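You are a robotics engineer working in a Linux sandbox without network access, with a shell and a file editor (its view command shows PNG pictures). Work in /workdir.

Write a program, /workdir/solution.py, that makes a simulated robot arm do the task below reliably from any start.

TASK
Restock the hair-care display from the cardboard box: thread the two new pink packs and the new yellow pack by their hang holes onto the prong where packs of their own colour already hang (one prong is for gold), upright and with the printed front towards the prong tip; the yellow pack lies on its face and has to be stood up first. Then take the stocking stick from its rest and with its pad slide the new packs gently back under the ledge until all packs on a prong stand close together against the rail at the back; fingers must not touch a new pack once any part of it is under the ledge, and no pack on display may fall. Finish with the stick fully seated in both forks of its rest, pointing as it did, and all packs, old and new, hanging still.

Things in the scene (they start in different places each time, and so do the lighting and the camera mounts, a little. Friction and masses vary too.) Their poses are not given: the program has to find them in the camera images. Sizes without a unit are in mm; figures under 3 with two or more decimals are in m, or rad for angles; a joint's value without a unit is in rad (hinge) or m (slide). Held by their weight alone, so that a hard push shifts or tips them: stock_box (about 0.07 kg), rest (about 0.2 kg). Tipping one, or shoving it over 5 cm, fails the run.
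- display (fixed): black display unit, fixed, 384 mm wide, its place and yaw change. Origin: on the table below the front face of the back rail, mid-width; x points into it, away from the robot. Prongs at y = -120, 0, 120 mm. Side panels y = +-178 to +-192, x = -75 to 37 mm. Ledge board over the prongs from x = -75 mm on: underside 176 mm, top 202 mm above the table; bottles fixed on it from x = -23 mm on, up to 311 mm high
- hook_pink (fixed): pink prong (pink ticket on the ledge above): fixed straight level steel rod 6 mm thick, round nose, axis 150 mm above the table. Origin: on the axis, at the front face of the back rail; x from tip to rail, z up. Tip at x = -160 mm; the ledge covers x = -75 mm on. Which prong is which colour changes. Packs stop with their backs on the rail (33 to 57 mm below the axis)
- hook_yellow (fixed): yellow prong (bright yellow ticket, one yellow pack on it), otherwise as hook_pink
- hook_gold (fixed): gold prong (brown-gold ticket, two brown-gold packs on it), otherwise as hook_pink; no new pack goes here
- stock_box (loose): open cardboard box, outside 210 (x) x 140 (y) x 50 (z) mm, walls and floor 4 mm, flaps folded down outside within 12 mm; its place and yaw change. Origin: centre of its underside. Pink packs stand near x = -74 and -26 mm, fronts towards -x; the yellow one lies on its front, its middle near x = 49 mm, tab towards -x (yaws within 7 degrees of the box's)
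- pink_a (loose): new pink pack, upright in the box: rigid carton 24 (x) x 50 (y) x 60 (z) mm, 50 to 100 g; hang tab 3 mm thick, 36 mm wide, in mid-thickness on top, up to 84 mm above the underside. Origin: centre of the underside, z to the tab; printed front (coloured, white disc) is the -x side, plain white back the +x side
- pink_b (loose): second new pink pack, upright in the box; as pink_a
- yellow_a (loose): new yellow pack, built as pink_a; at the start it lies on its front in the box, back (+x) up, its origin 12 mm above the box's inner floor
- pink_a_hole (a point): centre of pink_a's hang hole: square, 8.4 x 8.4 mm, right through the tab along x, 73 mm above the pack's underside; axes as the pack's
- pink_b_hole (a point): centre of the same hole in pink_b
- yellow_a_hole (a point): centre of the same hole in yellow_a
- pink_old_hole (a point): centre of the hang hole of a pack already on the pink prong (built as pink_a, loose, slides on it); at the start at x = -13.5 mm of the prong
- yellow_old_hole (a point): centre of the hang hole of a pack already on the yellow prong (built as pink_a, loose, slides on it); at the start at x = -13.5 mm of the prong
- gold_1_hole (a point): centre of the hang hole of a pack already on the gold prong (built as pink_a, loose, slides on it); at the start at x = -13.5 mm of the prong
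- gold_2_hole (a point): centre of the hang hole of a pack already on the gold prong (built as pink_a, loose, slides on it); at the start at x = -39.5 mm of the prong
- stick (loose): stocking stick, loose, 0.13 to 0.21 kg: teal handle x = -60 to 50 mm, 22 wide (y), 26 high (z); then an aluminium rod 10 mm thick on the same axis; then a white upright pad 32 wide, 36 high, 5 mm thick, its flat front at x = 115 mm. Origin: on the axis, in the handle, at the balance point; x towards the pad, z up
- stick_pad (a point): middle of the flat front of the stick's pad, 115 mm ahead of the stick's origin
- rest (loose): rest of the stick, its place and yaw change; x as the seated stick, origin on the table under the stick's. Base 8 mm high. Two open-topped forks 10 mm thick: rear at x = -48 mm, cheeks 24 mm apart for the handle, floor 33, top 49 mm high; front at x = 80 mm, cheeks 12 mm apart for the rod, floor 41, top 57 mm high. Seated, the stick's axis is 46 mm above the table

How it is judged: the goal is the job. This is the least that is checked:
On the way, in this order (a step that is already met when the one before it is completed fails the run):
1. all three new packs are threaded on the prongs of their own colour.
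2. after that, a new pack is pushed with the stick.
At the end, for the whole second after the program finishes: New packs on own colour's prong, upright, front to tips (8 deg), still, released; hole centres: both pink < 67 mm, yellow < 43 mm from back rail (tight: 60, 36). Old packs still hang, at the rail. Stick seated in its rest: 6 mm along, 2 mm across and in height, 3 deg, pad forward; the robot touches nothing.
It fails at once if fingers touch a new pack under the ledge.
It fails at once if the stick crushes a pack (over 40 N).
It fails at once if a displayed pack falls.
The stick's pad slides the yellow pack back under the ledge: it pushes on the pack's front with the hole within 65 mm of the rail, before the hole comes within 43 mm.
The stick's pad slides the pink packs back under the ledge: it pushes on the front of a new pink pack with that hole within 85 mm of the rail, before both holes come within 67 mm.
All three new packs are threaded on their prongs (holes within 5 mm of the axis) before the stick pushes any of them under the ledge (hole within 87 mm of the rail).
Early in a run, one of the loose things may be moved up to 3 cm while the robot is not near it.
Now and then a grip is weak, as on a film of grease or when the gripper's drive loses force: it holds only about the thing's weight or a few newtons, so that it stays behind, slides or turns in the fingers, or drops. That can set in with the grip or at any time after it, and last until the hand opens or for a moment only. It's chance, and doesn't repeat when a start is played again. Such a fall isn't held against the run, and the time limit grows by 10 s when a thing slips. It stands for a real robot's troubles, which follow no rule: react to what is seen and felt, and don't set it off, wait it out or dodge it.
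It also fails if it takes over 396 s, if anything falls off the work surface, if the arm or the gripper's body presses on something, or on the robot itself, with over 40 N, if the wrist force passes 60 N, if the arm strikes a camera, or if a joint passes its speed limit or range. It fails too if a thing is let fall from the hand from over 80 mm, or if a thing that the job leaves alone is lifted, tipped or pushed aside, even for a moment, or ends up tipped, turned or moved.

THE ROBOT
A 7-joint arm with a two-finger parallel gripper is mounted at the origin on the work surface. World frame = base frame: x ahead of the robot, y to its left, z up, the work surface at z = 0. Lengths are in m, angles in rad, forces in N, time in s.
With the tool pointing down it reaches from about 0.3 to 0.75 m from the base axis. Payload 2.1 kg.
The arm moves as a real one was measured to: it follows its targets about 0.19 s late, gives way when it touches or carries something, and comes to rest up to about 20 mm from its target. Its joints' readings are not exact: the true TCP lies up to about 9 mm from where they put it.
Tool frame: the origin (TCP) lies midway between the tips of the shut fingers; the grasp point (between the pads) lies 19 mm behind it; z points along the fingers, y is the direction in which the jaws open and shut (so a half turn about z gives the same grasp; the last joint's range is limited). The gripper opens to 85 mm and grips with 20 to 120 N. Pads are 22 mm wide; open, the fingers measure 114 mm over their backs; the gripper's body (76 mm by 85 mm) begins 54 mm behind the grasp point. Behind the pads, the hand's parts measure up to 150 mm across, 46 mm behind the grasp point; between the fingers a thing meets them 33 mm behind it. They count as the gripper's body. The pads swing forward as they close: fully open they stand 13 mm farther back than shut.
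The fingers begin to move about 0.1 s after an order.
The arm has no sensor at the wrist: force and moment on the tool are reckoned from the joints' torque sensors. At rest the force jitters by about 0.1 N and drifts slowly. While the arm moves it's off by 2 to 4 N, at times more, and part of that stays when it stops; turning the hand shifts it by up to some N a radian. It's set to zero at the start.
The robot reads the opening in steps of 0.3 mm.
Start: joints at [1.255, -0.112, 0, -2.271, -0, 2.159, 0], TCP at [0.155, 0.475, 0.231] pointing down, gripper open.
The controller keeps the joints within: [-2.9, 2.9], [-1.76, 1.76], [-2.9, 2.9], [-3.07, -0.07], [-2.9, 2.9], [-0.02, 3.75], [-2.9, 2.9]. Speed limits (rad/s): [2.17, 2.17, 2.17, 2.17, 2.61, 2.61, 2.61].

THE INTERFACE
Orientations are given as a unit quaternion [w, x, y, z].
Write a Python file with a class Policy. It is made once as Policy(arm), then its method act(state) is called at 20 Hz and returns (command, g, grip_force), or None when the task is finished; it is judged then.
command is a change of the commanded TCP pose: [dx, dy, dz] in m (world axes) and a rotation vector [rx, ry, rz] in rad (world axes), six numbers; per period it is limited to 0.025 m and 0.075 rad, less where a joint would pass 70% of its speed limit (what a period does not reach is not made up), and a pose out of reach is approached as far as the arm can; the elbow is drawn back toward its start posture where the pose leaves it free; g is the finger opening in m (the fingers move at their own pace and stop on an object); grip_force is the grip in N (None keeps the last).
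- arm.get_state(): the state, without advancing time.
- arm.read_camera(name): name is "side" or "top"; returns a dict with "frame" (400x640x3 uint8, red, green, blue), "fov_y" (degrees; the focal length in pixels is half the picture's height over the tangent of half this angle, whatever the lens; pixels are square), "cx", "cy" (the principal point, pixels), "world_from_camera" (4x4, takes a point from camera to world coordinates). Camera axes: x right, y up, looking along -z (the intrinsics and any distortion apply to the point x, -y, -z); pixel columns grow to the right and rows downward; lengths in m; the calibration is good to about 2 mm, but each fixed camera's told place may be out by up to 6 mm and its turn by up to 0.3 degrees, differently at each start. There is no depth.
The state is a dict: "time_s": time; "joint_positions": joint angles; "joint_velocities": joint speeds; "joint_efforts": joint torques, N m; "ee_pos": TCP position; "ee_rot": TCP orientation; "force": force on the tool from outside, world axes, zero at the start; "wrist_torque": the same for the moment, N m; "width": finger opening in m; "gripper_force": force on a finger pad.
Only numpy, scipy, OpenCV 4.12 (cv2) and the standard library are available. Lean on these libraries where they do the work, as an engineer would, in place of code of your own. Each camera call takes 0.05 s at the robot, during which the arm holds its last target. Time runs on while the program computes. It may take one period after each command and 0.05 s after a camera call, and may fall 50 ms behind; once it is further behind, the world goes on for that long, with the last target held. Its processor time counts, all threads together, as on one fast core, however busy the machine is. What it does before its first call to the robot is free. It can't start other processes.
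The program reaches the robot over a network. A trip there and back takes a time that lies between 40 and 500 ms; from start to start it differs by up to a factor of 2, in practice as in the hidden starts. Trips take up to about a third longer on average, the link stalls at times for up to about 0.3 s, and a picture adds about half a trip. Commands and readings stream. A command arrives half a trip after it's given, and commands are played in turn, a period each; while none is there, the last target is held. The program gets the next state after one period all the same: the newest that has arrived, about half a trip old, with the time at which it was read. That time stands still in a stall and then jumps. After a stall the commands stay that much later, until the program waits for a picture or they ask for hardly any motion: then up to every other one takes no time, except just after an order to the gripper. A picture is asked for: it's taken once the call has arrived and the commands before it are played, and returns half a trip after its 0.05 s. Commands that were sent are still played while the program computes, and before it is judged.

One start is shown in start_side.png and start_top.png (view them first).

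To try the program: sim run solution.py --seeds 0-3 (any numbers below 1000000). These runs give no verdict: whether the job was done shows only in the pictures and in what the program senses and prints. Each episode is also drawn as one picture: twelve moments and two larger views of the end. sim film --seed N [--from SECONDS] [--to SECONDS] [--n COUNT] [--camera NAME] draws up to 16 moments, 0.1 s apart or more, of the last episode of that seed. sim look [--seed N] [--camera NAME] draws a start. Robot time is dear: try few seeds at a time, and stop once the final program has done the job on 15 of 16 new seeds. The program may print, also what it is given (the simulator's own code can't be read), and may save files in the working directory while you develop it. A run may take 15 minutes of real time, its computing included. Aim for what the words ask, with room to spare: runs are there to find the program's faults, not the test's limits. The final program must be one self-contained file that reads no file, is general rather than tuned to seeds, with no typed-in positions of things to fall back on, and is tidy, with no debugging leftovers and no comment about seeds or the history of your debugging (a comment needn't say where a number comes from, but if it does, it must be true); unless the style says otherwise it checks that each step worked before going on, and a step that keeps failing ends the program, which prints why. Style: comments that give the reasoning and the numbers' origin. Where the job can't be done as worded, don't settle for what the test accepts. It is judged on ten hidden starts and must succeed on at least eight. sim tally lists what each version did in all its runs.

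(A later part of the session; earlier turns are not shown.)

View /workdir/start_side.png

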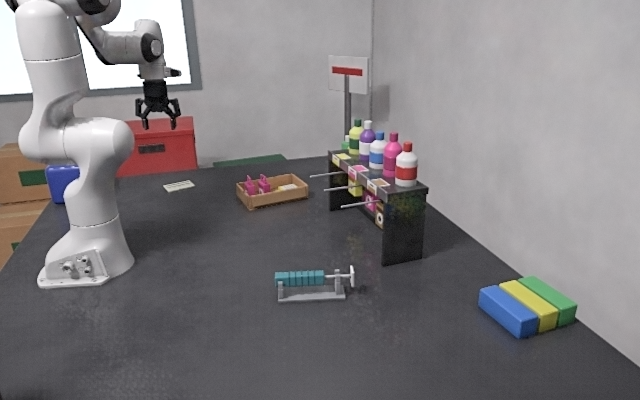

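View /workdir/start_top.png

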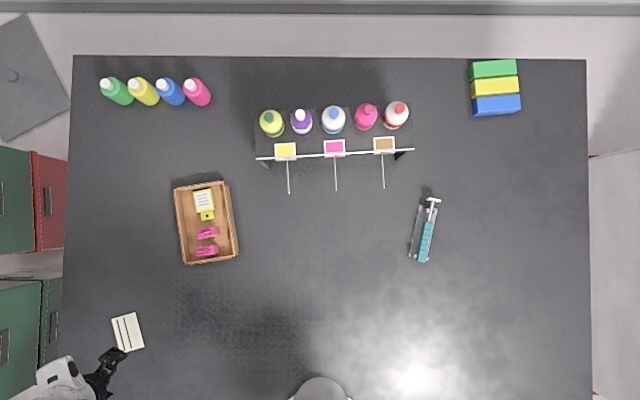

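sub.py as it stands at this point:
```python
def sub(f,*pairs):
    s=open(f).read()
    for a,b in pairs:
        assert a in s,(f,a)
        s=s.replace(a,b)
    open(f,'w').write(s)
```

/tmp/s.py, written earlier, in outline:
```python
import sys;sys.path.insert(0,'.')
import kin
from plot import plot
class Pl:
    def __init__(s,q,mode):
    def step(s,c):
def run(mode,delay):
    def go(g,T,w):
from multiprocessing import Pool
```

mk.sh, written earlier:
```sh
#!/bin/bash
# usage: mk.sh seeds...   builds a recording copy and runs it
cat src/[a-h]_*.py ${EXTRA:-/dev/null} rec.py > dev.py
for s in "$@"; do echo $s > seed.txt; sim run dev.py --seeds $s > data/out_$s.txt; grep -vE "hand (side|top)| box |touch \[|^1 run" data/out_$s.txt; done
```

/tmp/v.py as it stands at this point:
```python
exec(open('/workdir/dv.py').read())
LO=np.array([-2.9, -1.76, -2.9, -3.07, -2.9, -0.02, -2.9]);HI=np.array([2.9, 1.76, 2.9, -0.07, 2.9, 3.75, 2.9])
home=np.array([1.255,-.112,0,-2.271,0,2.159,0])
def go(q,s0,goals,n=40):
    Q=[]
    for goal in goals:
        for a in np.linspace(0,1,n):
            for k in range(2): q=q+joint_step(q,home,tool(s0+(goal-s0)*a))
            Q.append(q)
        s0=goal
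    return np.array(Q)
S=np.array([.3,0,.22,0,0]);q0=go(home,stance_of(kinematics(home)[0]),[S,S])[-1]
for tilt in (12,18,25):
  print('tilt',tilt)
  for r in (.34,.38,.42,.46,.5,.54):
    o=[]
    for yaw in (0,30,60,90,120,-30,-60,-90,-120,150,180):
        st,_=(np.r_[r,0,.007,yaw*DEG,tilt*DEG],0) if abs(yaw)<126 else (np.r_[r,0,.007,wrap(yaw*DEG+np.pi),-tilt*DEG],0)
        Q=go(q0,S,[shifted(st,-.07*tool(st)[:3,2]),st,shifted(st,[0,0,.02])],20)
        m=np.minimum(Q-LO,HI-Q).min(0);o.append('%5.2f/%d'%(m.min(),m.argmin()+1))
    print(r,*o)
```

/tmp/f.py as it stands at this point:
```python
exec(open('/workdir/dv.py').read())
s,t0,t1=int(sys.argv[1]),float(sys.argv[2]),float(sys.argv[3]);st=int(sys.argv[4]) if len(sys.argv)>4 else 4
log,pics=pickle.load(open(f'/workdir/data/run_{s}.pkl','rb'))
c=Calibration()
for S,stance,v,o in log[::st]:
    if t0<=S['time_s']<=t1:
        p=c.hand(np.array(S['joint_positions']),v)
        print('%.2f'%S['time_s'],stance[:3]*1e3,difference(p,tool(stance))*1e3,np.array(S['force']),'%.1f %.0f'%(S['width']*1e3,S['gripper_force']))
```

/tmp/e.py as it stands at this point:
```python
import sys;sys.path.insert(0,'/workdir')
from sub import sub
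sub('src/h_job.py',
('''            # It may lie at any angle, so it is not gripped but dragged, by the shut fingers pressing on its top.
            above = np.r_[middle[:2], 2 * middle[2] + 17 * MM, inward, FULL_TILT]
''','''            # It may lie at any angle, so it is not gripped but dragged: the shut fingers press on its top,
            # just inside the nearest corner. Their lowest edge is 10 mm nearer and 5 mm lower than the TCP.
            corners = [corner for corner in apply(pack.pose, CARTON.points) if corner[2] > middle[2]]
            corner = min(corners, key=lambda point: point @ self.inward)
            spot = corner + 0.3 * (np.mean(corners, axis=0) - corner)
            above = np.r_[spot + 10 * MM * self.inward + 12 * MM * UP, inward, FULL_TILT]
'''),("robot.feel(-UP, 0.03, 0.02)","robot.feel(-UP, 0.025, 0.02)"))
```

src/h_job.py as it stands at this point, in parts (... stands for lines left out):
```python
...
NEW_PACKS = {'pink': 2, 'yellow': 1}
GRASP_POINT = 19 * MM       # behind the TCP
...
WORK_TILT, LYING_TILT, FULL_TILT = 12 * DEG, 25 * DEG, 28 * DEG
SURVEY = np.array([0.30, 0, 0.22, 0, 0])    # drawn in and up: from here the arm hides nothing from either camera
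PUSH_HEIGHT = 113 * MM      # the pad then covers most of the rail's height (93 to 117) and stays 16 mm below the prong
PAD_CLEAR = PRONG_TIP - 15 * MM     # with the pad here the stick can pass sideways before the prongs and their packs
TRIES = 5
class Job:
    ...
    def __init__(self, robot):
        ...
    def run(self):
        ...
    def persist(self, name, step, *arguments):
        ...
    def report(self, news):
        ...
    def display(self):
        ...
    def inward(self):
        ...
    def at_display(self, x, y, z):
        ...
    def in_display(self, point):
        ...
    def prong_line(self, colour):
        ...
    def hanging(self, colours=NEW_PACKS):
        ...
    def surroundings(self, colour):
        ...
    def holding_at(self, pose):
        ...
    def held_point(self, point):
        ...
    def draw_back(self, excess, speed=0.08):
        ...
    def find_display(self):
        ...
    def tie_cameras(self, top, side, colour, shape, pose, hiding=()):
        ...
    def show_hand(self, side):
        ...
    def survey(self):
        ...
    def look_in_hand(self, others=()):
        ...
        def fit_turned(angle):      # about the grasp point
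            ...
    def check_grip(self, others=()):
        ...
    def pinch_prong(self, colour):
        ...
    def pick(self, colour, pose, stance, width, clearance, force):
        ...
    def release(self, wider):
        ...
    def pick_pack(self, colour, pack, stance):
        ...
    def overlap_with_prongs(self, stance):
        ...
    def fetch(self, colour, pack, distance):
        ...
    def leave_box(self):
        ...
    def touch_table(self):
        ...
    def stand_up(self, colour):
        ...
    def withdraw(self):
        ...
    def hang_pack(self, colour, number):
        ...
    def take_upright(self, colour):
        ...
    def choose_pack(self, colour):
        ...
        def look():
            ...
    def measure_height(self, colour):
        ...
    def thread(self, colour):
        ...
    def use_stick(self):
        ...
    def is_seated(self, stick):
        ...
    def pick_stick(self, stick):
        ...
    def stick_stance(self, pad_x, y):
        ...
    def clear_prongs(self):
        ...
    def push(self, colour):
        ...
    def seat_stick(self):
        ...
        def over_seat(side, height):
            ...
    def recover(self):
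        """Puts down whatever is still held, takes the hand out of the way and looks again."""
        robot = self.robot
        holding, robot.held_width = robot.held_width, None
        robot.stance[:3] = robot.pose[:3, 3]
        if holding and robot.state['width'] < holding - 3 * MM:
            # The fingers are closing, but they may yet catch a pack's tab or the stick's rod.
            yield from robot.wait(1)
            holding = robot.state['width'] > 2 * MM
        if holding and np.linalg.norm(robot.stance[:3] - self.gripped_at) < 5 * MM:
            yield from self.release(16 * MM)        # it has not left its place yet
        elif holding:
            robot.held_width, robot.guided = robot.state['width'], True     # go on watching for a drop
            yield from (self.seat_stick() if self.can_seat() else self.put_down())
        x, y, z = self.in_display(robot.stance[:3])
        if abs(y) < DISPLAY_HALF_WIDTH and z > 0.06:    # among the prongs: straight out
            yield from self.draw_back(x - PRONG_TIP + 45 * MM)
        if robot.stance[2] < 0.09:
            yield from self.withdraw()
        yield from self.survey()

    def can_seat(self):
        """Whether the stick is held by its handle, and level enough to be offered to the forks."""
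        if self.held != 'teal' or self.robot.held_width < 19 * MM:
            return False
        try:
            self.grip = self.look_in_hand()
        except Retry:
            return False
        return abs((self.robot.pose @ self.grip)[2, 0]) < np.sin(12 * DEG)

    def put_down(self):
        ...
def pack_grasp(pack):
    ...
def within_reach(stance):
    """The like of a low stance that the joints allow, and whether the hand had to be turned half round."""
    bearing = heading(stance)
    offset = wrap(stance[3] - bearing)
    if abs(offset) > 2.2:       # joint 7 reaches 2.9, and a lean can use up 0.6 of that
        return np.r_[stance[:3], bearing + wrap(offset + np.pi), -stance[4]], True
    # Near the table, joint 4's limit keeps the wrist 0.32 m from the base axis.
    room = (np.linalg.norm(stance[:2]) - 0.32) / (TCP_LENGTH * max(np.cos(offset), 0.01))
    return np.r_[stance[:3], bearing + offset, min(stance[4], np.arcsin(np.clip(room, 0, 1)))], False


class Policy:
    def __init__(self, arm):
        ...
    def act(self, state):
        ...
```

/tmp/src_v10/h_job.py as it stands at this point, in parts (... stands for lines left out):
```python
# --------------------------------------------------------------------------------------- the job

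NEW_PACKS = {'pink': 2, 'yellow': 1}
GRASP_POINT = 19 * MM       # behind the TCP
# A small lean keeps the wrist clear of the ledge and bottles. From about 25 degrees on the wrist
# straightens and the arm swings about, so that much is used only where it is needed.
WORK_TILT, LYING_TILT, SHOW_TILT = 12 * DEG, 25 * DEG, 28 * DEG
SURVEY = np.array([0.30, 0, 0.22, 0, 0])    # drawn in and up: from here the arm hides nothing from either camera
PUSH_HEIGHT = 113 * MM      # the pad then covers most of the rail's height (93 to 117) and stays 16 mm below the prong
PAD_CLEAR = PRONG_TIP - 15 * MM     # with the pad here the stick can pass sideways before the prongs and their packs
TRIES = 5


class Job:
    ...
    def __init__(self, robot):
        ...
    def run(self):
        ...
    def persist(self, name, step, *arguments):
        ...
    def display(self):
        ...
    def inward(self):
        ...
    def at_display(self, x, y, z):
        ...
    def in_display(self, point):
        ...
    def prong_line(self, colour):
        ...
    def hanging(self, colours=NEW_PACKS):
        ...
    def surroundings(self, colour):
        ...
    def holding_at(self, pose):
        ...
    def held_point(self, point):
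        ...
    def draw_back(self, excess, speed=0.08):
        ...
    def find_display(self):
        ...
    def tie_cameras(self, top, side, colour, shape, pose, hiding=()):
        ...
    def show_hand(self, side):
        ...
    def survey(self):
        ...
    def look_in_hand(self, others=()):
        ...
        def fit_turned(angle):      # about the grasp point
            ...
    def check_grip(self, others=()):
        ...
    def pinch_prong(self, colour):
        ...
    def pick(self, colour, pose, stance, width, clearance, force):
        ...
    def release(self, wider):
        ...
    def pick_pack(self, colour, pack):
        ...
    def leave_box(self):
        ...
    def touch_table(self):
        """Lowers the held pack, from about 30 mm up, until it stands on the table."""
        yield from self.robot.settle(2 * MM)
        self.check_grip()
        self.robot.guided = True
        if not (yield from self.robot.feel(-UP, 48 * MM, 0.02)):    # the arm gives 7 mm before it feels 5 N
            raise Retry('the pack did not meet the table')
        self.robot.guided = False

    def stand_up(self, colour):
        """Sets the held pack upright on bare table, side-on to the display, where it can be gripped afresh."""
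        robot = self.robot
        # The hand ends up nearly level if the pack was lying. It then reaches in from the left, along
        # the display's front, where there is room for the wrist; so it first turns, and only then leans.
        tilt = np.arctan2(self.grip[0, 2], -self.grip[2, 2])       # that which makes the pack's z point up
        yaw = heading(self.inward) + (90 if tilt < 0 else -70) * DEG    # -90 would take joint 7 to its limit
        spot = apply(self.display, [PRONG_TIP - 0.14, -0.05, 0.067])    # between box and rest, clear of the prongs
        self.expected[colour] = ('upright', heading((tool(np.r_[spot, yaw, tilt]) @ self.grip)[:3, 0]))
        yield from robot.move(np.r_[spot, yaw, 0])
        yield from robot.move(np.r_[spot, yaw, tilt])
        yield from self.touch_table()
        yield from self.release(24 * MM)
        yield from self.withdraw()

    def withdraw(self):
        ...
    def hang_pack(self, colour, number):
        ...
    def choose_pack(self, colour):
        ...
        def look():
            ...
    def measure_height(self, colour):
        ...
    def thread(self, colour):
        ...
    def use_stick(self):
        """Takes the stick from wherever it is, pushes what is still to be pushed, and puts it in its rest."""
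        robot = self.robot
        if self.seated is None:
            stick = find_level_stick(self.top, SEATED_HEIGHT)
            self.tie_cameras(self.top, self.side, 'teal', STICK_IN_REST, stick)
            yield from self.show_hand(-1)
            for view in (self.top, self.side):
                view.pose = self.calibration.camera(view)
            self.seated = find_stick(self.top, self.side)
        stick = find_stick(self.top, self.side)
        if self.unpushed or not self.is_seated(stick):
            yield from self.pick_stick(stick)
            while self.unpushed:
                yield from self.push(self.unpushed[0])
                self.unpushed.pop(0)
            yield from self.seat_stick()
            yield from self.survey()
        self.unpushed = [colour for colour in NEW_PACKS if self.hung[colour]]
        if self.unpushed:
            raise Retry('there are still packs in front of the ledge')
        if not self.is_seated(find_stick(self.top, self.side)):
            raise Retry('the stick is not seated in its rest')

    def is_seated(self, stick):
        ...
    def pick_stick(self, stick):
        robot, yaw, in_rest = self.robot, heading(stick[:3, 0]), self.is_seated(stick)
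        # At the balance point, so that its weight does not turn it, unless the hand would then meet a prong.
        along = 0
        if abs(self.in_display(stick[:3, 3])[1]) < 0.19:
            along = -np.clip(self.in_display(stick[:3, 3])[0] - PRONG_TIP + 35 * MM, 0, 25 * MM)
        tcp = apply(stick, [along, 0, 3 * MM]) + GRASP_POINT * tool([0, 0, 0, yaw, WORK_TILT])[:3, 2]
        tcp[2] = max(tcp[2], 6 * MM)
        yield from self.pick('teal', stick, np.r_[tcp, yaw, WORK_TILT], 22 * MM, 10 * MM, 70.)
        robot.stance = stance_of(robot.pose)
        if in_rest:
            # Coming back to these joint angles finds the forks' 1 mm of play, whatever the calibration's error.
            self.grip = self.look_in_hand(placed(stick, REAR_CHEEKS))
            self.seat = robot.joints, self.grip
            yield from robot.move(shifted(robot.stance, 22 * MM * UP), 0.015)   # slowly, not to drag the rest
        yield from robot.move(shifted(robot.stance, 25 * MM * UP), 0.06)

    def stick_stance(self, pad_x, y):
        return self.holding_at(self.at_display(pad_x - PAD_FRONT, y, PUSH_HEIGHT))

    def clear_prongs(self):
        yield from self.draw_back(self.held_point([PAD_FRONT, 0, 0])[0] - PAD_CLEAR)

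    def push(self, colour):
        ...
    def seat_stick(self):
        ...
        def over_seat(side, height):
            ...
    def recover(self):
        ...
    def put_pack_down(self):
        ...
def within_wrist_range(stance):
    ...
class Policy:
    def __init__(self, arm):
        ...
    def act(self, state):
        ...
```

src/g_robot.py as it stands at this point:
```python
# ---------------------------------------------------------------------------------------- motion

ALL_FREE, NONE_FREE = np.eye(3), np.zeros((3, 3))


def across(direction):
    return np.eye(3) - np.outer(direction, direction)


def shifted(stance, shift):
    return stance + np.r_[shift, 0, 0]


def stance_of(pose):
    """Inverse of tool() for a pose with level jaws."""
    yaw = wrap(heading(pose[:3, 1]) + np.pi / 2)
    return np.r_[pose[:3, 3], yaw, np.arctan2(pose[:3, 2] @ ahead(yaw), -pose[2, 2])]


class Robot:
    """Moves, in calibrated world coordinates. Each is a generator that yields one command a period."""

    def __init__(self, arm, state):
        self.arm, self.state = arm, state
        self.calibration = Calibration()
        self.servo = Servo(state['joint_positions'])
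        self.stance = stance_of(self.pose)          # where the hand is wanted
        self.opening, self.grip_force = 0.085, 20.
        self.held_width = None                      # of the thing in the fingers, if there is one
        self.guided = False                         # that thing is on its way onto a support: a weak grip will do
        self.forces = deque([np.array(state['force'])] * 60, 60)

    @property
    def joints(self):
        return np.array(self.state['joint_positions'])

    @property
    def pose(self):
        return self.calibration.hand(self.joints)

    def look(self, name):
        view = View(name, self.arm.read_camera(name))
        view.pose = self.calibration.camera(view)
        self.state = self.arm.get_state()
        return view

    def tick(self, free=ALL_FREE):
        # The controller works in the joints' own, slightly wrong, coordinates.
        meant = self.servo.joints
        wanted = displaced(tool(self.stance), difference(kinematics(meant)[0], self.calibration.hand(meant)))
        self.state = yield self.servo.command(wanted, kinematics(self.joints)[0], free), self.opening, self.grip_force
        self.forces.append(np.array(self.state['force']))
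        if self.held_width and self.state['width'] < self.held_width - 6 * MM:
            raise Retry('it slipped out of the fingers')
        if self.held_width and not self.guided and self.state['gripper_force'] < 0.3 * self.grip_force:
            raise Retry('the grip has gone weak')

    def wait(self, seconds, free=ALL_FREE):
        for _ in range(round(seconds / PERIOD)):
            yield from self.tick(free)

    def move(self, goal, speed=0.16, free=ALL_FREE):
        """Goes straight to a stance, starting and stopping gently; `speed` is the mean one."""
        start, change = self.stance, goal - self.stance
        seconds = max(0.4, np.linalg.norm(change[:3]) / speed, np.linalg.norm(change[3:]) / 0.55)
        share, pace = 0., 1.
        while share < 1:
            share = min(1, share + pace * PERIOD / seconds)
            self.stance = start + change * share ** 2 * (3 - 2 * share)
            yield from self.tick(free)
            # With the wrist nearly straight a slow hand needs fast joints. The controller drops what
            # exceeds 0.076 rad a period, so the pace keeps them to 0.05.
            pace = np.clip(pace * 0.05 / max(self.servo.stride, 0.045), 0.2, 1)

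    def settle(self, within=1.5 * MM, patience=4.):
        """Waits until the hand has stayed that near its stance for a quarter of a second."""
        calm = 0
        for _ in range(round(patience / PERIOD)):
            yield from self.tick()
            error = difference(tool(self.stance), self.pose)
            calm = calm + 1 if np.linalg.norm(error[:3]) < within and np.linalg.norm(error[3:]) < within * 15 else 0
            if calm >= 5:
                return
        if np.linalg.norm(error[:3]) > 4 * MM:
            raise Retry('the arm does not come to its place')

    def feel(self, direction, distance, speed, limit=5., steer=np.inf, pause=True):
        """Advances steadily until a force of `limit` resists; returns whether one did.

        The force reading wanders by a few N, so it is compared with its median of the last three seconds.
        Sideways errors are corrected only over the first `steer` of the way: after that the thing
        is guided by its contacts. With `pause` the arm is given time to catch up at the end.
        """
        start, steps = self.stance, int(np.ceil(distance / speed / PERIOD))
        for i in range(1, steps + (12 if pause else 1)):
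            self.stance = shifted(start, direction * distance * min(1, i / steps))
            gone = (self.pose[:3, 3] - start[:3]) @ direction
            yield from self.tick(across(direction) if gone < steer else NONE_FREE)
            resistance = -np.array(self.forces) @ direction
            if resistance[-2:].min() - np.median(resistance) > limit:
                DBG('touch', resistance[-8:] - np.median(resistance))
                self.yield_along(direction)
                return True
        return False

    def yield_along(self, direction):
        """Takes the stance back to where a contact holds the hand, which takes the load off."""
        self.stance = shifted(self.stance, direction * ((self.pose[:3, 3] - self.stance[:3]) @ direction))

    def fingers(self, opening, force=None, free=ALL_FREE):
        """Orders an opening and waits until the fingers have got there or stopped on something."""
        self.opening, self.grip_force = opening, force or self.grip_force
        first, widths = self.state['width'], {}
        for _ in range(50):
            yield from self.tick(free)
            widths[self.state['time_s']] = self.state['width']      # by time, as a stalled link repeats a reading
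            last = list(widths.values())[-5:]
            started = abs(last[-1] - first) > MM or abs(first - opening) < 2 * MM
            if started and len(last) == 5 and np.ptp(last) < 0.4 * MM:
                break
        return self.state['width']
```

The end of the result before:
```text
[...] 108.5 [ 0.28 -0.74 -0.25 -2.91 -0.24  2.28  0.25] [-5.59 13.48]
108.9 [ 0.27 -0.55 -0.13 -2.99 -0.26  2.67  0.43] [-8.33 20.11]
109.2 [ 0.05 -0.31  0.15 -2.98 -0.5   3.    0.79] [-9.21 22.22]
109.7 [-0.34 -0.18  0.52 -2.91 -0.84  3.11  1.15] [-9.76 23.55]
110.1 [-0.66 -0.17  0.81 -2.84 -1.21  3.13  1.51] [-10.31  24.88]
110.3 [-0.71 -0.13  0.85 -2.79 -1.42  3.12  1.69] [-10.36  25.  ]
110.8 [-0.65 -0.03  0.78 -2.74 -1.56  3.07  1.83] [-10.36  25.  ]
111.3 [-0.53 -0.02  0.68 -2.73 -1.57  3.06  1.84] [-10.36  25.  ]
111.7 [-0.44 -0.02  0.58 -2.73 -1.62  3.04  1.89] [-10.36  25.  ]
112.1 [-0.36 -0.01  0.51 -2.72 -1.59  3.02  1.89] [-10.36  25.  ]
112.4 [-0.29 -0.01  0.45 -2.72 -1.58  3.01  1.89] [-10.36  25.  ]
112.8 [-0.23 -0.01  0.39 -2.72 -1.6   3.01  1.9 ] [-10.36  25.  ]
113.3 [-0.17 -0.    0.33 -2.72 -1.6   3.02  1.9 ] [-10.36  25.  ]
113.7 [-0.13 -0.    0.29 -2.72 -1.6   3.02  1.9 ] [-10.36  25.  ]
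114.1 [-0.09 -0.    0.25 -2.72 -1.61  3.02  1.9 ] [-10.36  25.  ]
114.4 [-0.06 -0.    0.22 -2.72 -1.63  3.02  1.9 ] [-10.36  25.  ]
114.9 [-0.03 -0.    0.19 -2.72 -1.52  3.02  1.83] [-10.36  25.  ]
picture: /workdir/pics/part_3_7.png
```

```bash
cd /workdir && export OMP_NUM_THREADS=1 OPENBLAS_NUM_THREADS=1; cat > /tmp/v.py <<'E'
exec(open('/workdir/dv.py').read())
for s in (2,3,4,5,7):
    log,_=pickle.load(open(f'/workdir/data/run_{s}.pkl','rb'))
    last=-9
    for S,st,v,o in log:
        if o==0 and S['gripper_force']>30 and S['time_s']-last>3 and st[2]<.04:
            print(s,'%.0f'%S['time_s'],'r %.2f off %.0f tilt %.0f'%(np.linalg.norm(st[:2]),wrap(st[3]-heading(st))/DEG,st[4]/DEG),np.array(S['joint_positions']))
        if o==0 and S['gripper_force']>30: last=S['time_s']
home=np.array([1.255,-.112,0,-2.271,0,2.159,0])
def go(q,s0,goals,n=40):
    Q=[]
    for goal in goals:
        for a in np.linspace(0,1,n):
            q=q+joint_step(q,home,tool(s0+(goal-s0)*a))
            Q.append(q)
        s0=goal
    return np.array(Q)
S=np.array([.3,0,.22,0,0]);q0=go(home,stance_of(kinematics(home)[0]),[S,S,S])[-1]
for tilt in (8,12,16,20,25):
  print('tilt',tilt)
  for r in (.38,.42,.46,.5,.54,.58,.62,.66):
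    o=[]
    for yaw in (0,10,25,45,70):
        st=np.r_[r,0,.007,-yaw*DEG,tilt*DEG];pre=shifted(st,-.07*tool(st)[:3,2])
        Q=go(q0,S,[pre,pre,st],40)
        o.append('%4.2f %5.2f %5.2f |'%(Q[:,5].max(),np.abs(Q[:,4]).max(),np.abs(Q[40:,2]).max()))
    print(r,*o)
E
python3 /tmp/v.py
```

```text
2 28 r 0.55 off -29 tilt 12 [ 0.66  0.34 -0.04 -2.36 -0.38  2.9   0.85]
2 58 r 0.59 off -29 tilt 12 [ 0.63  0.42 -0.04 -2.23 -0.31  2.84  0.78]
2 91 r 0.65 off -32 tilt 25 [ 0.92  0.62 -0.41 -2.12 -0.43  3.06  1.08]
2 121 r 0.43 off 89 tilt 12 [-0.08  0.17 -0.05 -2.58  0.5   2.71 -2.08]
2 152 r 0.52 off 44 tilt 12 [-0.57  0.29  0.01 -2.43  0.48  2.86 -1.23]
2 208 r 0.52 off 44 tilt 12 [-0.65  0.29  0.09 -2.44  0.42  2.88 -1.19]
3 27 r 0.54 off -34 tilt 12 [ 0.65  0.33 -0.06 -2.38 -0.4   2.89  0.96]
3 34 r 0.53 off -4 tilt 12 [ 0.18  0.33 -0.08 -2.46 -0.    3.03  0.08]
3 56 r 0.58 off -37 tilt 12 [ 0.62  0.4  -0.07 -2.25 -0.34  2.83  0.96]
3 87 r 0.64 off -30 tilt 25 [ 0.86  0.6  -0.4  -2.14 -0.5   3.08  1.1 ]
3 104 r 0.65 off -30 tilt 25 [ 0.91  0.61 -0.43 -2.15 -0.35  3.1   0.97]
3 134 r 0.43 off 100 tilt 12 [-0.17  0.18 -0.04 -2.55  0.44  2.67 -2.21]
3 164 r 0.54 off 38 tilt 12 [-0.56  0.33 -0.   -2.37  0.43  2.86 -1.1 ]
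3 177 r 0.54 off 39 tilt 12 [-0.65  0.33  0.08 -2.37  0.37  2.87 -1.07]
3 222 r 0.54 off 39 tilt 12 [-0.66  0.33  0.09 -2.37  0.35  2.88 -1.05]
4 29 r 0.52 off -32 tilt 12 [ 0.62  0.28 -0.04 -2.46 -0.46  2.93  0.97]
4 59 r 0.56 off -33 tilt 12 [ 0.6   0.35 -0.05 -2.34 -0.38  2.88  0.92]
4 91 r 0.62 off -26 tilt 25 [ 0.9   0.56 -0.43 -2.24 -0.5   3.17  1.02]
4 119 r 0.45 off 89 tilt 12 [-0.07  0.2  -0.03 -2.53  0.48  2.7  -2.06]
4 153 r 0.53 off 43 tilt 12 [-0.53  0.32 -0.01 -2.38  0.47  2.85 -1.22]
5 28 r 0.50 off -24 tilt 12 [ 0.62  0.25 -0.07 -2.54 -0.42  2.99  0.79]
5 67 r 0.44 off -20 tilt -25 [-0.14  0.41 -0.01 -2.17  0.13  2.18  0.18]
5 94 r 0.44 off 20 tilt 12 [-0.11  0.16  0.14 -2.71  0.49  3.08 -0.79]
5 123 r 0.55 off -19 tilt 12 [ 0.6   0.33 -0.07 -2.4  -0.25  2.95  0.55]
5 149 r 0.52 off 18 tilt 25 [ 0.2   0.35 -0.15 -2.39  1.77  3.04 -1.93]
5 173 r 0.44 off -1 tilt 12 [-0.03  0.16 -0.01 -2.74 -0.06  3.13  0.05]
5 203 r 0.62 off -23 tilt 25 [ 0.92  0.56 -0.42 -2.26 -0.41  3.2   0.89]
5 231 r 0.44 off 90 tilt 12 [-0.04  0.19 -0.04 -2.54  0.49  2.7  -2.07]
5 261 r 0.58 off 29 tilt 12 [-0.58  0.4   0.01 -2.27  0.31  2.86 -0.82]
7 29 r 0.53 off -43 tilt 12 [ 0.67  0.3  -0.06 -2.4  -0.46  2.86  1.18]
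7 62 r 0.57 off -43 tilt 12 [ 0.69  0.39 -0.12 -2.28 -0.34  2.82  1.08]
7 95 r 0.62 off -38 tilt 25 [ 0.85  0.55 -0.39 -2.18 -0.74  3.01  1.45]
tilt 8
0.38 3.13  0.05  0.04 | 3.11  0.36  0.05 | 3.06  0.63  0.14 | 2.99  0.69  0.25 | 2.90  0.61  0.34 |
0.42 3.07  0.05  0.05 | 3.07  0.19  0.04 | 3.03  0.41  0.11 | 2.96  0.52  0.20 | 2.86  0.50  0.28 |
0.46 3.02  0.05  0.05 | 3.01  0.12  0.03 | 2.98  0.28  0.06 | 2.92  0.39  0.14 | 2.82  0.41  0.20 |
0.5 2.96  0.05  0.05 | 2.95  0.08  0.03 | 2.93  0.20  0.05 | 2.87  0.30  0.08 | 2.77  0.33  0.13 |
0.54 2.89  0.05  0.04 | 2.89  0.06  0.03 | 2.87  0.15  0.05 | 2.81  0.24  0.06 | 2.72  0.28  0.08 |
0.58 2.83  0.05  0.04 | 2.82  0.05  0.03 | 2.80  0.12  0.05 | 2.75  0.20  0.07 | 2.65  0.25  0.07 |
0.62 2.76  0.05  0.04 | 2.75  0.05  0.04 | 2.73  0.10  0.05 | 2.68  0.17  0.07 | 2.59  0.21  0.07 |
0.66 2.68  0.05  0.04 | 2.68  0.05  0.04 | 2.66  0.08  0.05 | 2.61  0.14  0.07 | 2.51  0.18  0.08 |
tilt 12
0.38 3.26  0.05  0.04 | 3.15  1.28  0.29 | 3.06  1.26  0.35 | 2.97  1.09  0.38 | 2.86  0.85  0.46 |
0.42 3.20  0.05  0.05 | 3.17  0.60  0.18 | 3.08  0.93  0.21 | 2.96  0.90  0.32 | 2.84  0.73  0.38 |
0.46 3.14  0.05  0.05 | 3.13  0.30  0.10 | 3.06  0.61  0.13 | 2.94  0.70  0.22 | 2.80  0.61  0.28 |
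0.5 3.08  0.05  0.05 | 3.07  0.18  0.07 | 3.02  0.41  0.12 | 2.91  0.54  0.13 | 2.77  0.51  0.19 |
0.54 3.01  0.05  0.04 | 3.01  0.13  0.06 | 2.96  0.30  0.11 | 2.87  0.41  0.11 | 2.72  0.43  0.12 |
0.58 2.95  0.05  0.04 | 2.94  0.09  0.05 | 2.90  0.24  0.09 | 2.81  0.35  0.11 | 2.67  0.38  0.10 |
0.62 2.88  0.05  0.04 | 2.87  0.07  0.04 | 2.84  0.19  0.09 | 2.75  0.30  0.11 | 2.61  0.34  0.11 |
0.66 2.80  0.05  0.04 | 2.80  0.05  0.05 | 2.76  0.16  0.08 | 2.68  0.25  0.11 | 2.53  0.29  0.11 |
tilt 16
0.38 3.40  0.05  0.03 | 3.39  0.51  2.28 | 3.33  0.64  2.08 | 2.95  1.39  0.57 | 2.81  1.02  0.61 |
0.42 3.33  0.05  0.04 | 3.14  1.61  0.40 | 3.04  1.47  0.42 | 2.93  1.22  0.50 | 2.79  0.91  0.50 |
0.46 3.27  0.05  0.05 | 3.23  0.84  0.33 | 3.08  1.16  0.27 | 2.93  1.03  0.35 | 2.77  0.79  0.38 |
0.5 3.20  0.05  0.05 | 3.18  0.41  0.18 | 3.09  0.78  0.21 | 2.93  0.82  0.21 | 2.74  0.68  0.26 |
0.54 3.14  0.05  0.04 | 3.12  0.25  0.12 | 3.05  0.53  0.20 | 2.90  0.64  0.15 | 2.71  0.57  0.17 |
0.58 3.07  0.05  0.04 | 3.06  0.18  0.09 | 3.00  0.42  0.17 | 2.86  0.54  0.16 | 2.67  0.52  0.13 |
0.62 3.00  0.05  0.04 | 2.99  0.13  0.07 | 2.93  0.33  0.14 | 2.81  0.46  0.16 | 2.61  0.47  0.14 |
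0.66 2.93  0.05  0.03 | 2.92  0.10  0.06 | 2.86  0.27  0.12 | 2.74  0.39  0.15 | 2.57  0.41  0.15 |
tilt 20
0.38 3.54  0.06  0.02 | 3.58  0.76  1.14 | 3.45  0.41  2.03 | 3.01  1.60  1.12 | 2.74  1.14  0.78 |
0.42 3.47  0.06  0.02 | 3.48  0.61  2.28 | 3.39  0.61  2.15 | 2.92  1.45  0.78 | 2.73  1.05  0.65 |
0.46 3.40  0.05  0.03 | 3.15  1.83  0.54 | 3.03  1.61  0.55 | 2.89  1.30  0.52 | 2.72  0.94  0.49 |
0.5 3.33  0.05  0.04 | 3.31  1.06  0.48 | 3.07  1.34  0.24 | 2.90  1.12  0.32 | 2.71  0.83  0.35 |
0.54 3.26  0.05  0.03 | 3.24  0.55  0.26 | 3.11  0.93  0.29 | 2.90  0.91  0.18 | 2.68  0.71  0.23 |
0.58 3.19  0.05  0.03 | 3.18  0.36  0.17 | 3.08  0.69  0.27 | 2.89  0.75  0.20 | 2.65  0.66  0.15 |
0.62 3.12  0.05  0.03 | 3.11  0.25  0.13 | 3.03  0.54  0.23 | 2.85  0.65  0.21 | 2.63  0.60  0.17 |
0.66 3.05  0.05  0.03 | 3.03  0.17  0.10 | 2.96  0.42  0.19 | 2.80  0.55  0.21 | 2.61  0.54  0.18 |
tilt 25
0.38 3.74  0.06  0.03 | 3.75  0.47  0.68 | 3.60  0.36  2.01 | 3.33  0.54  1.87 | 2.76  1.24  1.04 |
0.42 3.65  0.06  0.05 | 3.68  0.72  1.08 | 3.54  0.44  2.07 | 3.28  0.71  1.98 | 2.75  1.17  0.90 |
0.46 3.57  0.06  0.06 | 3.61  0.65  2.22 | 3.47  0.64  2.16 | 2.93  1.54  0.93 | 2.74  1.08  0.65 |
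0.5 3.50  0.06  0.07 | 3.17  2.02  0.74 | 3.04  1.79  0.59 | 2.88  1.40  0.53 | 2.72  0.98  0.47 |
0.54 3.42  0.08  0.04 | 3.16  1.87  0.11 | 3.01  1.60  0.23 | 2.85  1.24  0.32 | 2.70  0.87  0.33 |
0.58 3.35  0.07  0.01 | 3.33  0.92  0.42 | 3.10  1.25  0.30 | 2.87  1.04  0.19 | 2.68  0.82  0.22 |
0.62 3.28  0.06  0.01 | 3.26  0.53  0.28 | 3.13  0.93  0.37 | 2.87  0.91  0.24 | 2.67  0.76  0.19 |
0.66 3.20  0.06  0.01 | 3.18  0.33  0.21 | 3.08  0.72  0.32 | 2.84  0.79  0.26 | 2.65  0.69  0.21 |
```

```bash
cd /workdir && cat > /tmp/e.py <<'E'
import sys;sys.path.insert(0,'/workdir')
from sub import sub
sub('src/h_job.py',
('''    # Near the table, joint 4's limit keeps the wrist 0.32 m from the base axis.
    room = (np.linalg.norm(stance[:2]) - 0.32) / (TCP_LENGTH * max(np.cos(offset), 0.01))
    return np.r_[stance[:3], bearing + offset, min(stance[4], np.arcsin(np.clip(room, 0, 1)))], False
''','''    # Fingers that lean outwards straighten the wrist, and then joints 5 and 7 swing about. By the kinematics
    # that sets in at 8 degrees when 0.38 m from the base axis, and at 26 degrees when 0.62 m from it.
    outwards = np.interp(np.linalg.norm(stance[:2]), [0.28, 0.38, 0.62, 0.7], [0, 8, 26, 32]) * DEG
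    return np.r_[stance[:3], bearing + offset, min(stance[4], outwards / max(np.cos(offset), 0.01))], False
'''),
('''# A small lean keeps the wrist clear of the ledge and bottles. From about 25 degrees on the wrist
# straightens and the arm swings about, so that much is used only where it is needed.
''','''# A small lean keeps the wrist clear of the ledge and bottles. A large one straightens the wrist and
# makes the arm swing about, so it is used only where it is needed.
'''),
('''       # that which makes the pack's z point up
''','''       # that which makes the pack's z point up
        # Any flatter, the wrist would meet the box. A pack let go less than 22 degrees off upright rights itself.
        tilt = np.clip(tilt, -70 * DEG, 70 * DEG)
'''))
sub('src/g_robot.py',
('''    def settle(self, within=1.5 * MM, patience=4.):
        """Waits until the hand has stayed that near its stance for a quarter of a second."""
        calm = 0
        for _ in range(round(patience / PERIOD)):
''','''    def settle(self, within):
        """Waits until the hand has stayed that near its stance for a quarter of a second. After 4 s, 3 mm will do."""
        calm = 0
        for i in range(round(10 / PERIOD)):
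'''),
('''            if calm >= 5:
                return
        if np.linalg.norm(error[:3]) > 4 * MM:
            raise Retry(''','''            if calm >= 5 or (i * PERIOD > 4 and np.linalg.norm(error[:3]) < 3 * MM):
                return
        raise Retry('''))
E
python3 /tmp/e.py
sed -i "s/\.0042/.006/" /tmp/x.py
EXTRA=/tmp/x.py ./mk.sh 7 | cut -c1-200 | grep -v hanging
```

```text
seed 7: ran (286.62 s, 5.24 s of it while the program computed)
  peaks (forces smoothed over 0.04 s; joint_speed as a share of its limit): {'wrist_N': 20.41, 'joint_speed': 0.48}
  printed:
    0.0   learn [-2.92  0.12  0.    0.   -3.38  0.09] 6.69
    0.0 tie teal [-4.62  0.21  2.3 ] 0.98
    10.7 pinch 5.03 [-144.37  123.76  124.54]
     12 s  find the pink prong by touch: done
    17.4 pinch 5.03 [-144.9    -0.08  124.35]
     19 s  find the yellow prong by touch: done
    20.4 pack pink 199 upright [434.56 299.72   4.  ] -8.55 0.98
    20.4 pack pink 193 upright [480.96 299.5    4.  ] -12.02 0.99
    20.4 tie pink [ 0.43 -0.07  1.47] 0.98
    20.4 pack pink 199 upright [434.69 299.65   4.  ] -8.50 0.99
    20.4 pack pink 193 upright [481.09 299.38   4.  ] -12.09 0.99
    29.3 grip 49.43 52.45 [ 0.63  0.37  1.07  0.96 -2.92 -4.62]
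    34.6 in hand pink [-0.68  0.03 -0.44  0.04  0.87 -0.  ] 0.93
    37.5 height error -0.04
    45.2 thread True [ 1.15  0.28 -1.28] [-8.5  -1.97  0.61]
    49.7 in hand pink [ 0.74 -0.03  0.43 -0.05 -1.25  0.  ] 0.97
    52.4 thread True [ 1.09 -0.17  1.46] [-6.77 -2.36  1.26]
    54.4 in hand pink [ 0.19 -0.01 -0.73  0.01  0.21  0.  ] 0.97
    57.2 thread True [ 1.09  0.07 -3.39] [-8.04 -1.18  1.25]
    61.7 in hand pink [-0.01 -0.    0.96 -0.01 -0.25 -0.  ] 0.90
    64.7 thread True [ 1.15  2.23 -0.97] [-7.11 -1.31  1.8 ]
    69.1 in hand pink [-0.15  0.01  0.9   0.03  0.67  0.  ] 0.92
    73.3 thread False [25.43 -4.7  -0.05] [-2.43 -2.17 -1.08]
    74.3 carried True [ 0.34  0.06 -1.29]
     79 s  hang pink pack 1: done
    78.1 pack pink 191 upright [481.27 299.34   4.  ] -11.34 0.99
    86.8 grip 49.43 52.48 [ 0.9   0.25  1.11  0.54 -4.23 -4.79]
     88 s  hang pink pack 2: the grip has gone weak
    93.3 pack pink 192 upright [481.59 300.65   4.  ] -10.71 0.99
    102.3 grip 49.43 52.46 [ 1.12 -0.08  1.03 -0.1  -4.21 -3.39]
    107.5 in hand pink [-0.25  0.01 -0.96  0.05  1.18 -0.  ] 0.93
    110.5 height error -0.18
    119.5 thread False [27.9  -0.71 -0.02] [-1.19 -2.85 -0.09]
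    120.5 carried True [ 0.43  0.05 -1.21]
    125 s  hang pink pack 2: done
    124.3 pack yellow 275 on front [590.41 267.8   16.  ] -11.59 0.91
    135.6 grip 49.14 53.11 [ 0.05 -0.11  0.36  0.11 -1.15 -0.41]
    142.2 INJECT DROP
    143 s  hang yellow pack 1: it slipped out of the fingers
    149.7 pack yellow 217 upright [416.01 -55.18   0.  ] 76.94 0.85
    149.7   search [('on front', 74, np.float64(0.953)), ('on front', 98, np.float64(0.817)), ('on back', 73, np.float64(0.797)), ('on front', 41, np.float64(0.737)), ('on back', 101, np.float64(0.696
    161.7 grip 48.84 53.92 [ 0.72  0.12  0.95  3.39 -2.98 -0.17]
    176.7 pack yellow 209 upright [436.97  -6.74   0.  ] 86.65 0.99
    185.8 grip 49.43 52.69 [ 0.5   0.17  1.07  2.48  0.01 -1.74]
    189.7 in hand yellow [-1.98  0.09  0.32  0.05  1.1  -0.01] 0.92
    192.5 height error 0.07
    199.9 thread False [25.78  0.25  0.1 ] [-2.17 -2.44 -0.31]
    200.8 carried True [ 1.69  0.09 -1.42]
    205 s  hang yellow pack 1: done
    204.4 tie teal [-0.42  0.02 -0.09] 0.98
    207.7 stick [ 453.47 -283.47   45.95] [-2.81  0.32 -0.  ] [0.988, 0.978]
    215.9 grip 21.02 69.81 [ 0.24 -0.13 -0.2   1.42  0.22  3.81]
    215.9 in hand teal [ 0.35 -0.02  0.34 -0.08 -1.82 -0.  ] 0.95
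    223.2 in hand teal [-0.55  0.02  2.19  0.07  1.55  0.  ] 0.95
    230.6 push pink True -3.23 [-68.77 120.49 109.76]
    234.0 in hand teal [-0.04  0.    2.67  0.06  1.47  0.  ] 0.95
    235 s  the pink packs stopped the pad 3.2 mm from where they stand tight
    235.6 INJECT DROP
    236 s  push the packs home and seat the stick: it slipped out of the fingers
    238.7 stick [437.95   1.26  11.56] [-8.22 -2.19 -0.  ] [0.969, 0.966]
    247.3 grip 24.57 71.55 [ 0.92  0.07  0.62 -0.   -2.46 -2.17]
    248 s  push the packs home and seat the stick: the fingers shut to 25 mm, not 22
    250.3 stick [438.82   1.34  13.02] [-8.09 -1.33 -0.  ] [0.97, 0.97]
    259.6 grip 24.57 71.13 [ 0.92  0.23  0.57  0.1  -2.14 -2.16]
    260 s  push the packs home and seat the stick: the fingers shut to 25 mm, not 22
    262.7 stick [439.09   1.65  12.75] [-7.97 -1.17  0.  ] [0.969, 0.97]
    272.2 grip 24.57 70.50 [ 1.23  0.52  0.62  0.24 -3.64 -0.53]
    273 s  push the packs home and seat the stick: the fingers shut to 25 mm, not 22
    275.5 stick [439.46   2.27  11.7 ] [-7.75 -2.29 -0.  ] [0.969, 0.967]
    284.2 grip 24.57 70.74 [ 0.71  0.37  0.7   0.23 -2.43 -1.78]
    285 s  push the packs home and seat the stick: the fingers shut to 25 mm, not 22
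    giving up: could not push the packs home and seat the stick in 5 tries
seed 7 drawn, picture: /workdir/pics/film_29_7.png
```

```bash
cd /workdir && cat > /tmp/e.py <<'E'
import sys;sys.path.insert(0,'/workdir')
from sub import sub
sub('src/h_job.py',
('''        # Any flatter, the wrist would meet the box. A pack let go less than 22 degrees off upright rights itself.
        tilt = np.clip(tilt, -70 * DEG, 70 * DEG)
''','''        # Any flatter, the wrist could meet the box. A pack let go up to 20 degrees off upright rights itself.
        tilt = np.clip(tilt, -65 * DEG, 65 * DEG)
'''),
('''        yield from robot.move(np.r_[spot, yaw, tilt])
        yield from robot.settle(2 * MM)
        yield from self.touch_table()
        yield from self.release(24 * MM)
        yield from self.withdraw()
''','''        yield from self.set_down(np.r_[spot, yaw, tilt])

    def set_down(self, stance):
        """Puts the held thing on the table below a stance and takes the hand off it."""
        yield from self.robot.move(stance)
        yield from self.robot.settle(2 * MM)
        yield from self.touch_table()
        yield from self.release(24 * MM)
        yield from self.withdraw()
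'''),
('''Lowers the held pack, from about 30 mm up, until it stands on the table.''','''Lowers the held thing, from about 30 mm up, until it meets the table.'''),
("raise Retry('the pack did not meet the table')","raise Retry('it did not meet the table')"),
('''            yield from self.pick_stick(stick)
            while''','''            yield from self.pick_stick(stick)
            if self.robot.held_width > 23 * MM:     # the handle is 22 mm wide and 26 high; widths read 1 mm short
                yield from self.roll_stick()
                raise Retry('the stick lay on its side and had to be turned')
            while'''),
('''        yield from self.pick('teal', stick, np.r_[tcp, yaw, WORK_TILT], 22 * MM, 10 * MM, 70.)
''','''        stance, turned_round = within_reach(np.r_[tcp, yaw, WORK_TILT])
        if turned_round:
            raise Failure('the stick points at the robot, and joint 7 cannot turn it round')
        yield from self.pick('teal', stick, stance, 23 * MM, 10 * MM, 70.)
'''),
('''    def stick_stance(self, pad_x, y):''','''    def roll_stick(self):
        """A stick that fell on its side would not fit the rear fork. It is laid on bare table and turned by its pad."""
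        robot, pad_x, y = self.robot, PRONG_TIP - 0.09, -0.05
        yield from self.clear_prongs()
        yield from self.set_down(self.holding_at(self.at_display(pad_x - PAD_FRONT, y, 45 * MM)))
        # The fingers take the pad's two faces, just above the rod. After 70 degrees it falls the rest of the way.
        lying, yaw = self.at_display(pad_x - PAD_FRONT, y, 16 * MM), heading(self.inward) + np.pi / 2
        tcp = apply(lying, [PAD_FRONT - 2.5 * MM, 0, 0]) - 8 * MM * tool([0, 0, 0, yaw, LYING_TILT])[:3, 2]
        yield from self.pick('teal', lying, np.r_[tcp, yaw, LYING_TILT], 5 * MM, 12 * MM, 100.)
        yield from robot.move(shifted(robot.stance, 20 * MM * UP), 0.05)
        yield from self.set_down(np.r_[robot.stance[:4], LYING_TILT - 70 * DEG])

    def stick_stance(self, pad_x, y):'''),
('''        """Whether the stick is held by its handle, and level enough to be offered to the forks."""
        if self.held != 'teal' or self.robot.held_width < 19 * MM:
            return False
''','''        """Whether the stick is near its rest, held by the handle, and level enough to be offered to the forks."""
        if self.held != 'teal' or not 19 * MM < self.robot.held_width < 23 * MM:
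            return False
        if np.linalg.norm((self.robot.pose - self.seated)[:2, 3]) > 0.09:
            return False
'''),
("TRIES = 5","TRIES = 6"))
E
python3 /tmp/e.py
# quick test: skip the packs, only the stick
sed "s/__PLAN__/[('push',1,3.0,.4)]/" inject.py > /tmp/x.py; cat >> /tmp/x.py <<'E'
_ss=Job.seat_stick
def _seat(s):
    j,g=s.seat;s.seat=j,g@transform([0,.0025,0])
    try: return (yield from _ss(s))
    finally: s.seat=j,g
Job.seat_stick=_seat
def _run(self):
    yield from self.robot.tick()
    self.find_display()
    yield from self.show_hand(+1)
    yield from self.persist('pinch', self.pinch_prong, 'yellow')
    yield from self.survey()
    NEW_PACKS['yellow']=0
    self.unpushed=['yellow']
    yield from self.persist('stick', self.use_stick)
Job.run=_run
E
EXTRA=/tmp/x.py ./mk.sh 7 | cut -c1-200 | grep -v hanging
```

```text
seed 7: ran (90.16 s, 1.39 s of it while the program computed)
  peaks (forces smoothed over 0.04 s; joint_speed as a share of its limit): {'wrist_N': 11.07, 'joint_speed': 0.48}
  printed:
    0.0   learn [-2.92  0.12  0.    0.   -3.38  0.09] 6.69
    0.0 tie teal [-4.62  0.21  2.3 ] 0.98
    10.2 pinch 5.33 [-143.47    3.96  123.85]
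     12 s  pinch: done
    13.2 tie teal [-0.19  0.01  0.12] 0.98
    16.8 stick [ 453.48 -282.74   46.03] [-2.79  0.28 -0.  ] [0.988, 0.979]
    24.9 grip 21.31 69.59 [ 0.38 -0.36 -0.36  1.27  0.1   3.47]
    24.9 in hand teal [ 0.6  -0.03  0.31 -0.09 -1.98 -0.  ] 0.95
    30.4 INJECT DROP
     31 s  stick: it slipped out of the fingers
    33.5 stick [441.06  40.41  15.93] [-5.12 -1.44  0.  ] [0.985, 0.989]
    42.9 grip 20.72 70.84 [ 2.2   3.1   1.83  1.32 -7.13  2.08]
    46.5 in hand teal [-0.76  0.03  0.62 -0.1  -2.29 -0.  ] 0.94
    55.4 push yellow True -2.58 [-21.42  -0.12 109.76]
    59.2 in hand teal [-0.45  0.02  1.01 -0.12 -2.66 -0.  ] 0.94
     60 s  the yellow packs stopped the pad 2.6 mm from where they stand tight
    66.1 in hand teal [ 0.37 -0.02  0.48 -0.04 -0.95 -0.  ] 0.96
    71.8 seat True [-0.14 -0.17 18.02 -0.71 -4.69 -4.12]
    72.9 in hand teal [ 0.89 -0.04  0.1  -0.03 -0.74  0.  ] 0.96
    76.0 seat True [-0.97  0.94 17.38 -2.38  0.79 -1.37]
    77.0 in hand teal [-0.87  0.04 -0.3   0.02  0.44 -0.  ] 0.96
    83.5 seat True [ 0.13 -2.43  1.81 -4.2  -3.64 -0.34]
    87.6 stick [ 454.29 -282.5    45.95] [-1.84  0.12 -0.  ] [0.989, 0.98]
     88 s  stick: done
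seed 7 drawn, picture: /workdir/pics/film_30_7.png
```

```bash
cd /workdir && cat > /tmp/x.py <<'E'
def _run(self):
    yield from self.robot.tick()
    self.find_display()
    yield from self.show_hand(+1)
    yield from self.persist('pinch', self.pinch_prong, 'yellow')
    yield from self.survey()
    NEW_PACKS['yellow']=0
    self.unpushed=['yellow']
    yield from self.persist('stick', self.use_stick)
Job.run=_run
_push=Job.push;_n=[0]
def _p(s,c):
    _n[0]+=1
    if _n[0]==1:
        yield from s.robot.move(s.stick_stance(PAD_CLEAR,0),.13)
        yield from s.roll_stick();raise Retry('rolled on purpose')
    yield from _push(s,c)
Job.push=_p
E
EXTRA=/tmp/x.py ./mk.sh 9 | cut -c1-200 | grep -v hanging
```

```text
seed 9: ran (114.14 s, 1.7 s of it while the program computed)
  peaks (forces smoothed over 0.04 s; joint_speed as a share of its limit): {'wrist_N': 13.69, 'joint_speed': 0.47}
  printed:
    0.0 tie teal [-10.03  -1.29  -1.72] 0.98
    11.5 pinch 5.33 [-143.91 -121.89  123.24]
     13 s  pinch: done
    14.8 tie teal [-0.34 -0.04 -0.18] 0.98
    18.4 stick [ 464.7  -302.22   45.93] [ 7.68 -0.54 -0.  ] [0.986, 0.976]
    27.1 grip 21.02 70.16 [ 0.35 -0.4   0.08  0.99 -1.46  4.28]
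    27.1 in hand teal [-0.65 -0.09  0.15  0.01 -0.08 -0.  ] 0.95
     28 s  stick: the grip has gone weak
    32.1 stick [ 464.62 -301.51   45.67] [ 8.56 -0.12 -0.  ] [0.986, 0.977]
    41.3 grip 21.02 69.90 [ 1.04 -0.45  0.82 -0.88 -3.95  2.03]
    41.3 in hand teal [-0.12 -0.02  0.72  0.04 -0.23  0.  ] 0.95
    65.6 grip 2.07 99.21 [ 2.57  0.37  2.22 -1.65 -8.27  0.46]
     66 s  stick: the fingers shut to 2 mm, not 5
    70.8 stick [376.34 -82.14  16.03] [ 3.33 -1.68 -0.01] [0.956, 0.959]
    81.8 grip 20.72 70.56 [ 0.64 -0.46  0.32 -1.01 -2.56  0.62]
    85.6 in hand teal [-2.7  -0.13 -0.68  0.01 -0.19 -0.  ] 0.96
    94.8 push yellow True -2.95 [ -21.05 -120.47  109.82]
    97.7 in hand teal [-3.17 -0.15 -0.6  -0.01  0.15 -0.  ] 0.97
     98 s  the yellow packs stopped the pad 2.9 mm from where they stand tight
    101.1 in hand teal [-3.74 -0.56  0.05  0.12 -0.81  0.  ] 0.96
    106.9 seat True [ 1.18 -0.85  1.17 -2.71 -7.83 -1.52]
    111.3 stick [ 466.66 -302.13   45.81] [ 8.13 -0.4  -0.  ] [0.986, 0.977]
    112 s  stick: done
seed 9 drawn, picture: /workdir/pics/film_31_9.png
```

```bash
cd /workdir && cat > /tmp/e.py <<'E'
import sys;sys.path.insert(0,'/workdir')
from sub import sub
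sub('src/h_job.py',
("np.r_[tcp, yaw, LYING_TILT], 5 * MM, 12 * MM, 100.)","np.r_[tcp, yaw, LYING_TILT], 3.5 * MM, 12 * MM, 80.)   # squeezed, it reads thin"),
("holding = robot.state['width'] > 2 * MM","holding = robot.state['width'] > MM"))
E
python3 /tmp/e.py; EXTRA=/tmp/x.py ./mk.sh 9 | cut -c1-200 | grep -v hanging
```

```text
seed 9: ran (156.4 s, 1.67 s of it while the program computed)
  peaks (forces smoothed over 0.04 s; joint_speed as a share of its limit): {'wrist_N': 14.61, 'joint_speed': 0.47}
  printed:
    0.0 tie teal [-10.03  -1.29  -1.72] 0.98
    11.5 pinch 5.33 [-143.91 -121.89  123.24]
     13 s  pinch: done
    14.8 tie teal [-0.34 -0.04 -0.18] 0.98
    18.4 stick [ 464.7  -302.22   45.93] [ 7.68 -0.54 -0.  ] [0.986, 0.976]
    27.3 grip 21.02 70.32 [ 0.31 -0.34 -0.08  1.24 -1.26  4.29]
    27.3 in hand teal [-0.79 -0.11  0.28 -0.03  0.19  0.  ] 0.95
    52.7 grip 2.66 81.98 [ 1.85  1.01  2.13 -0.92 -5.37  0.82]
     65 s  stick: rolled on purpose
    68.7 stick [387.72 -95.75  13.28] [ 2.3  -2.15 -0.  ] [0.98, 0.981]
    81.0 grip 24.57 71.47 [-0.24  0.27  0.17  1.31 -1.22  0.23]
    99.3 grip 2.66 83.75 [ 1.6  -0.24  1.27 -1.21 -5.22 -0.78]
    110 s  stick: the stick lay on its side and had to be turned
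    113.8 stick [386.86 -97.98  15.69] [ 2.76 -2.1  -0.  ] [0.987, 0.988]
    125.8 grip 20.72 70.93 [ 0.36 -0.34  0.5   0.29 -2.93 -0.42]
    127.9 in hand teal [-0.64 -0.03 -0.3  -0.01  0.18  0.  ] 0.96
    136.9 push yellow True -1.27 [ -22.73 -121.11  109.97]
    140.0 in hand teal [-1.75 -0.09 -0.05  0.   -0.01  0.  ] 0.97
    141 s  the yellow packs stopped the pad 1.3 mm from where they stand tight
    143.4 in hand teal [-2.01 -0.27 -0.07  0.07 -0.54  0.  ] 0.96
    149.2 seat True [  1.81  -1.37   0.94  -7.79 -10.08  -1.38]
    153.5 stick [ 466.53 -303.26   45.65] [ 8.24 -0.56 -0.  ] [0.985, 0.976]
    155 s  stick: done
seed 9 drawn, picture: /workdir/pics/film_32_9.png
```

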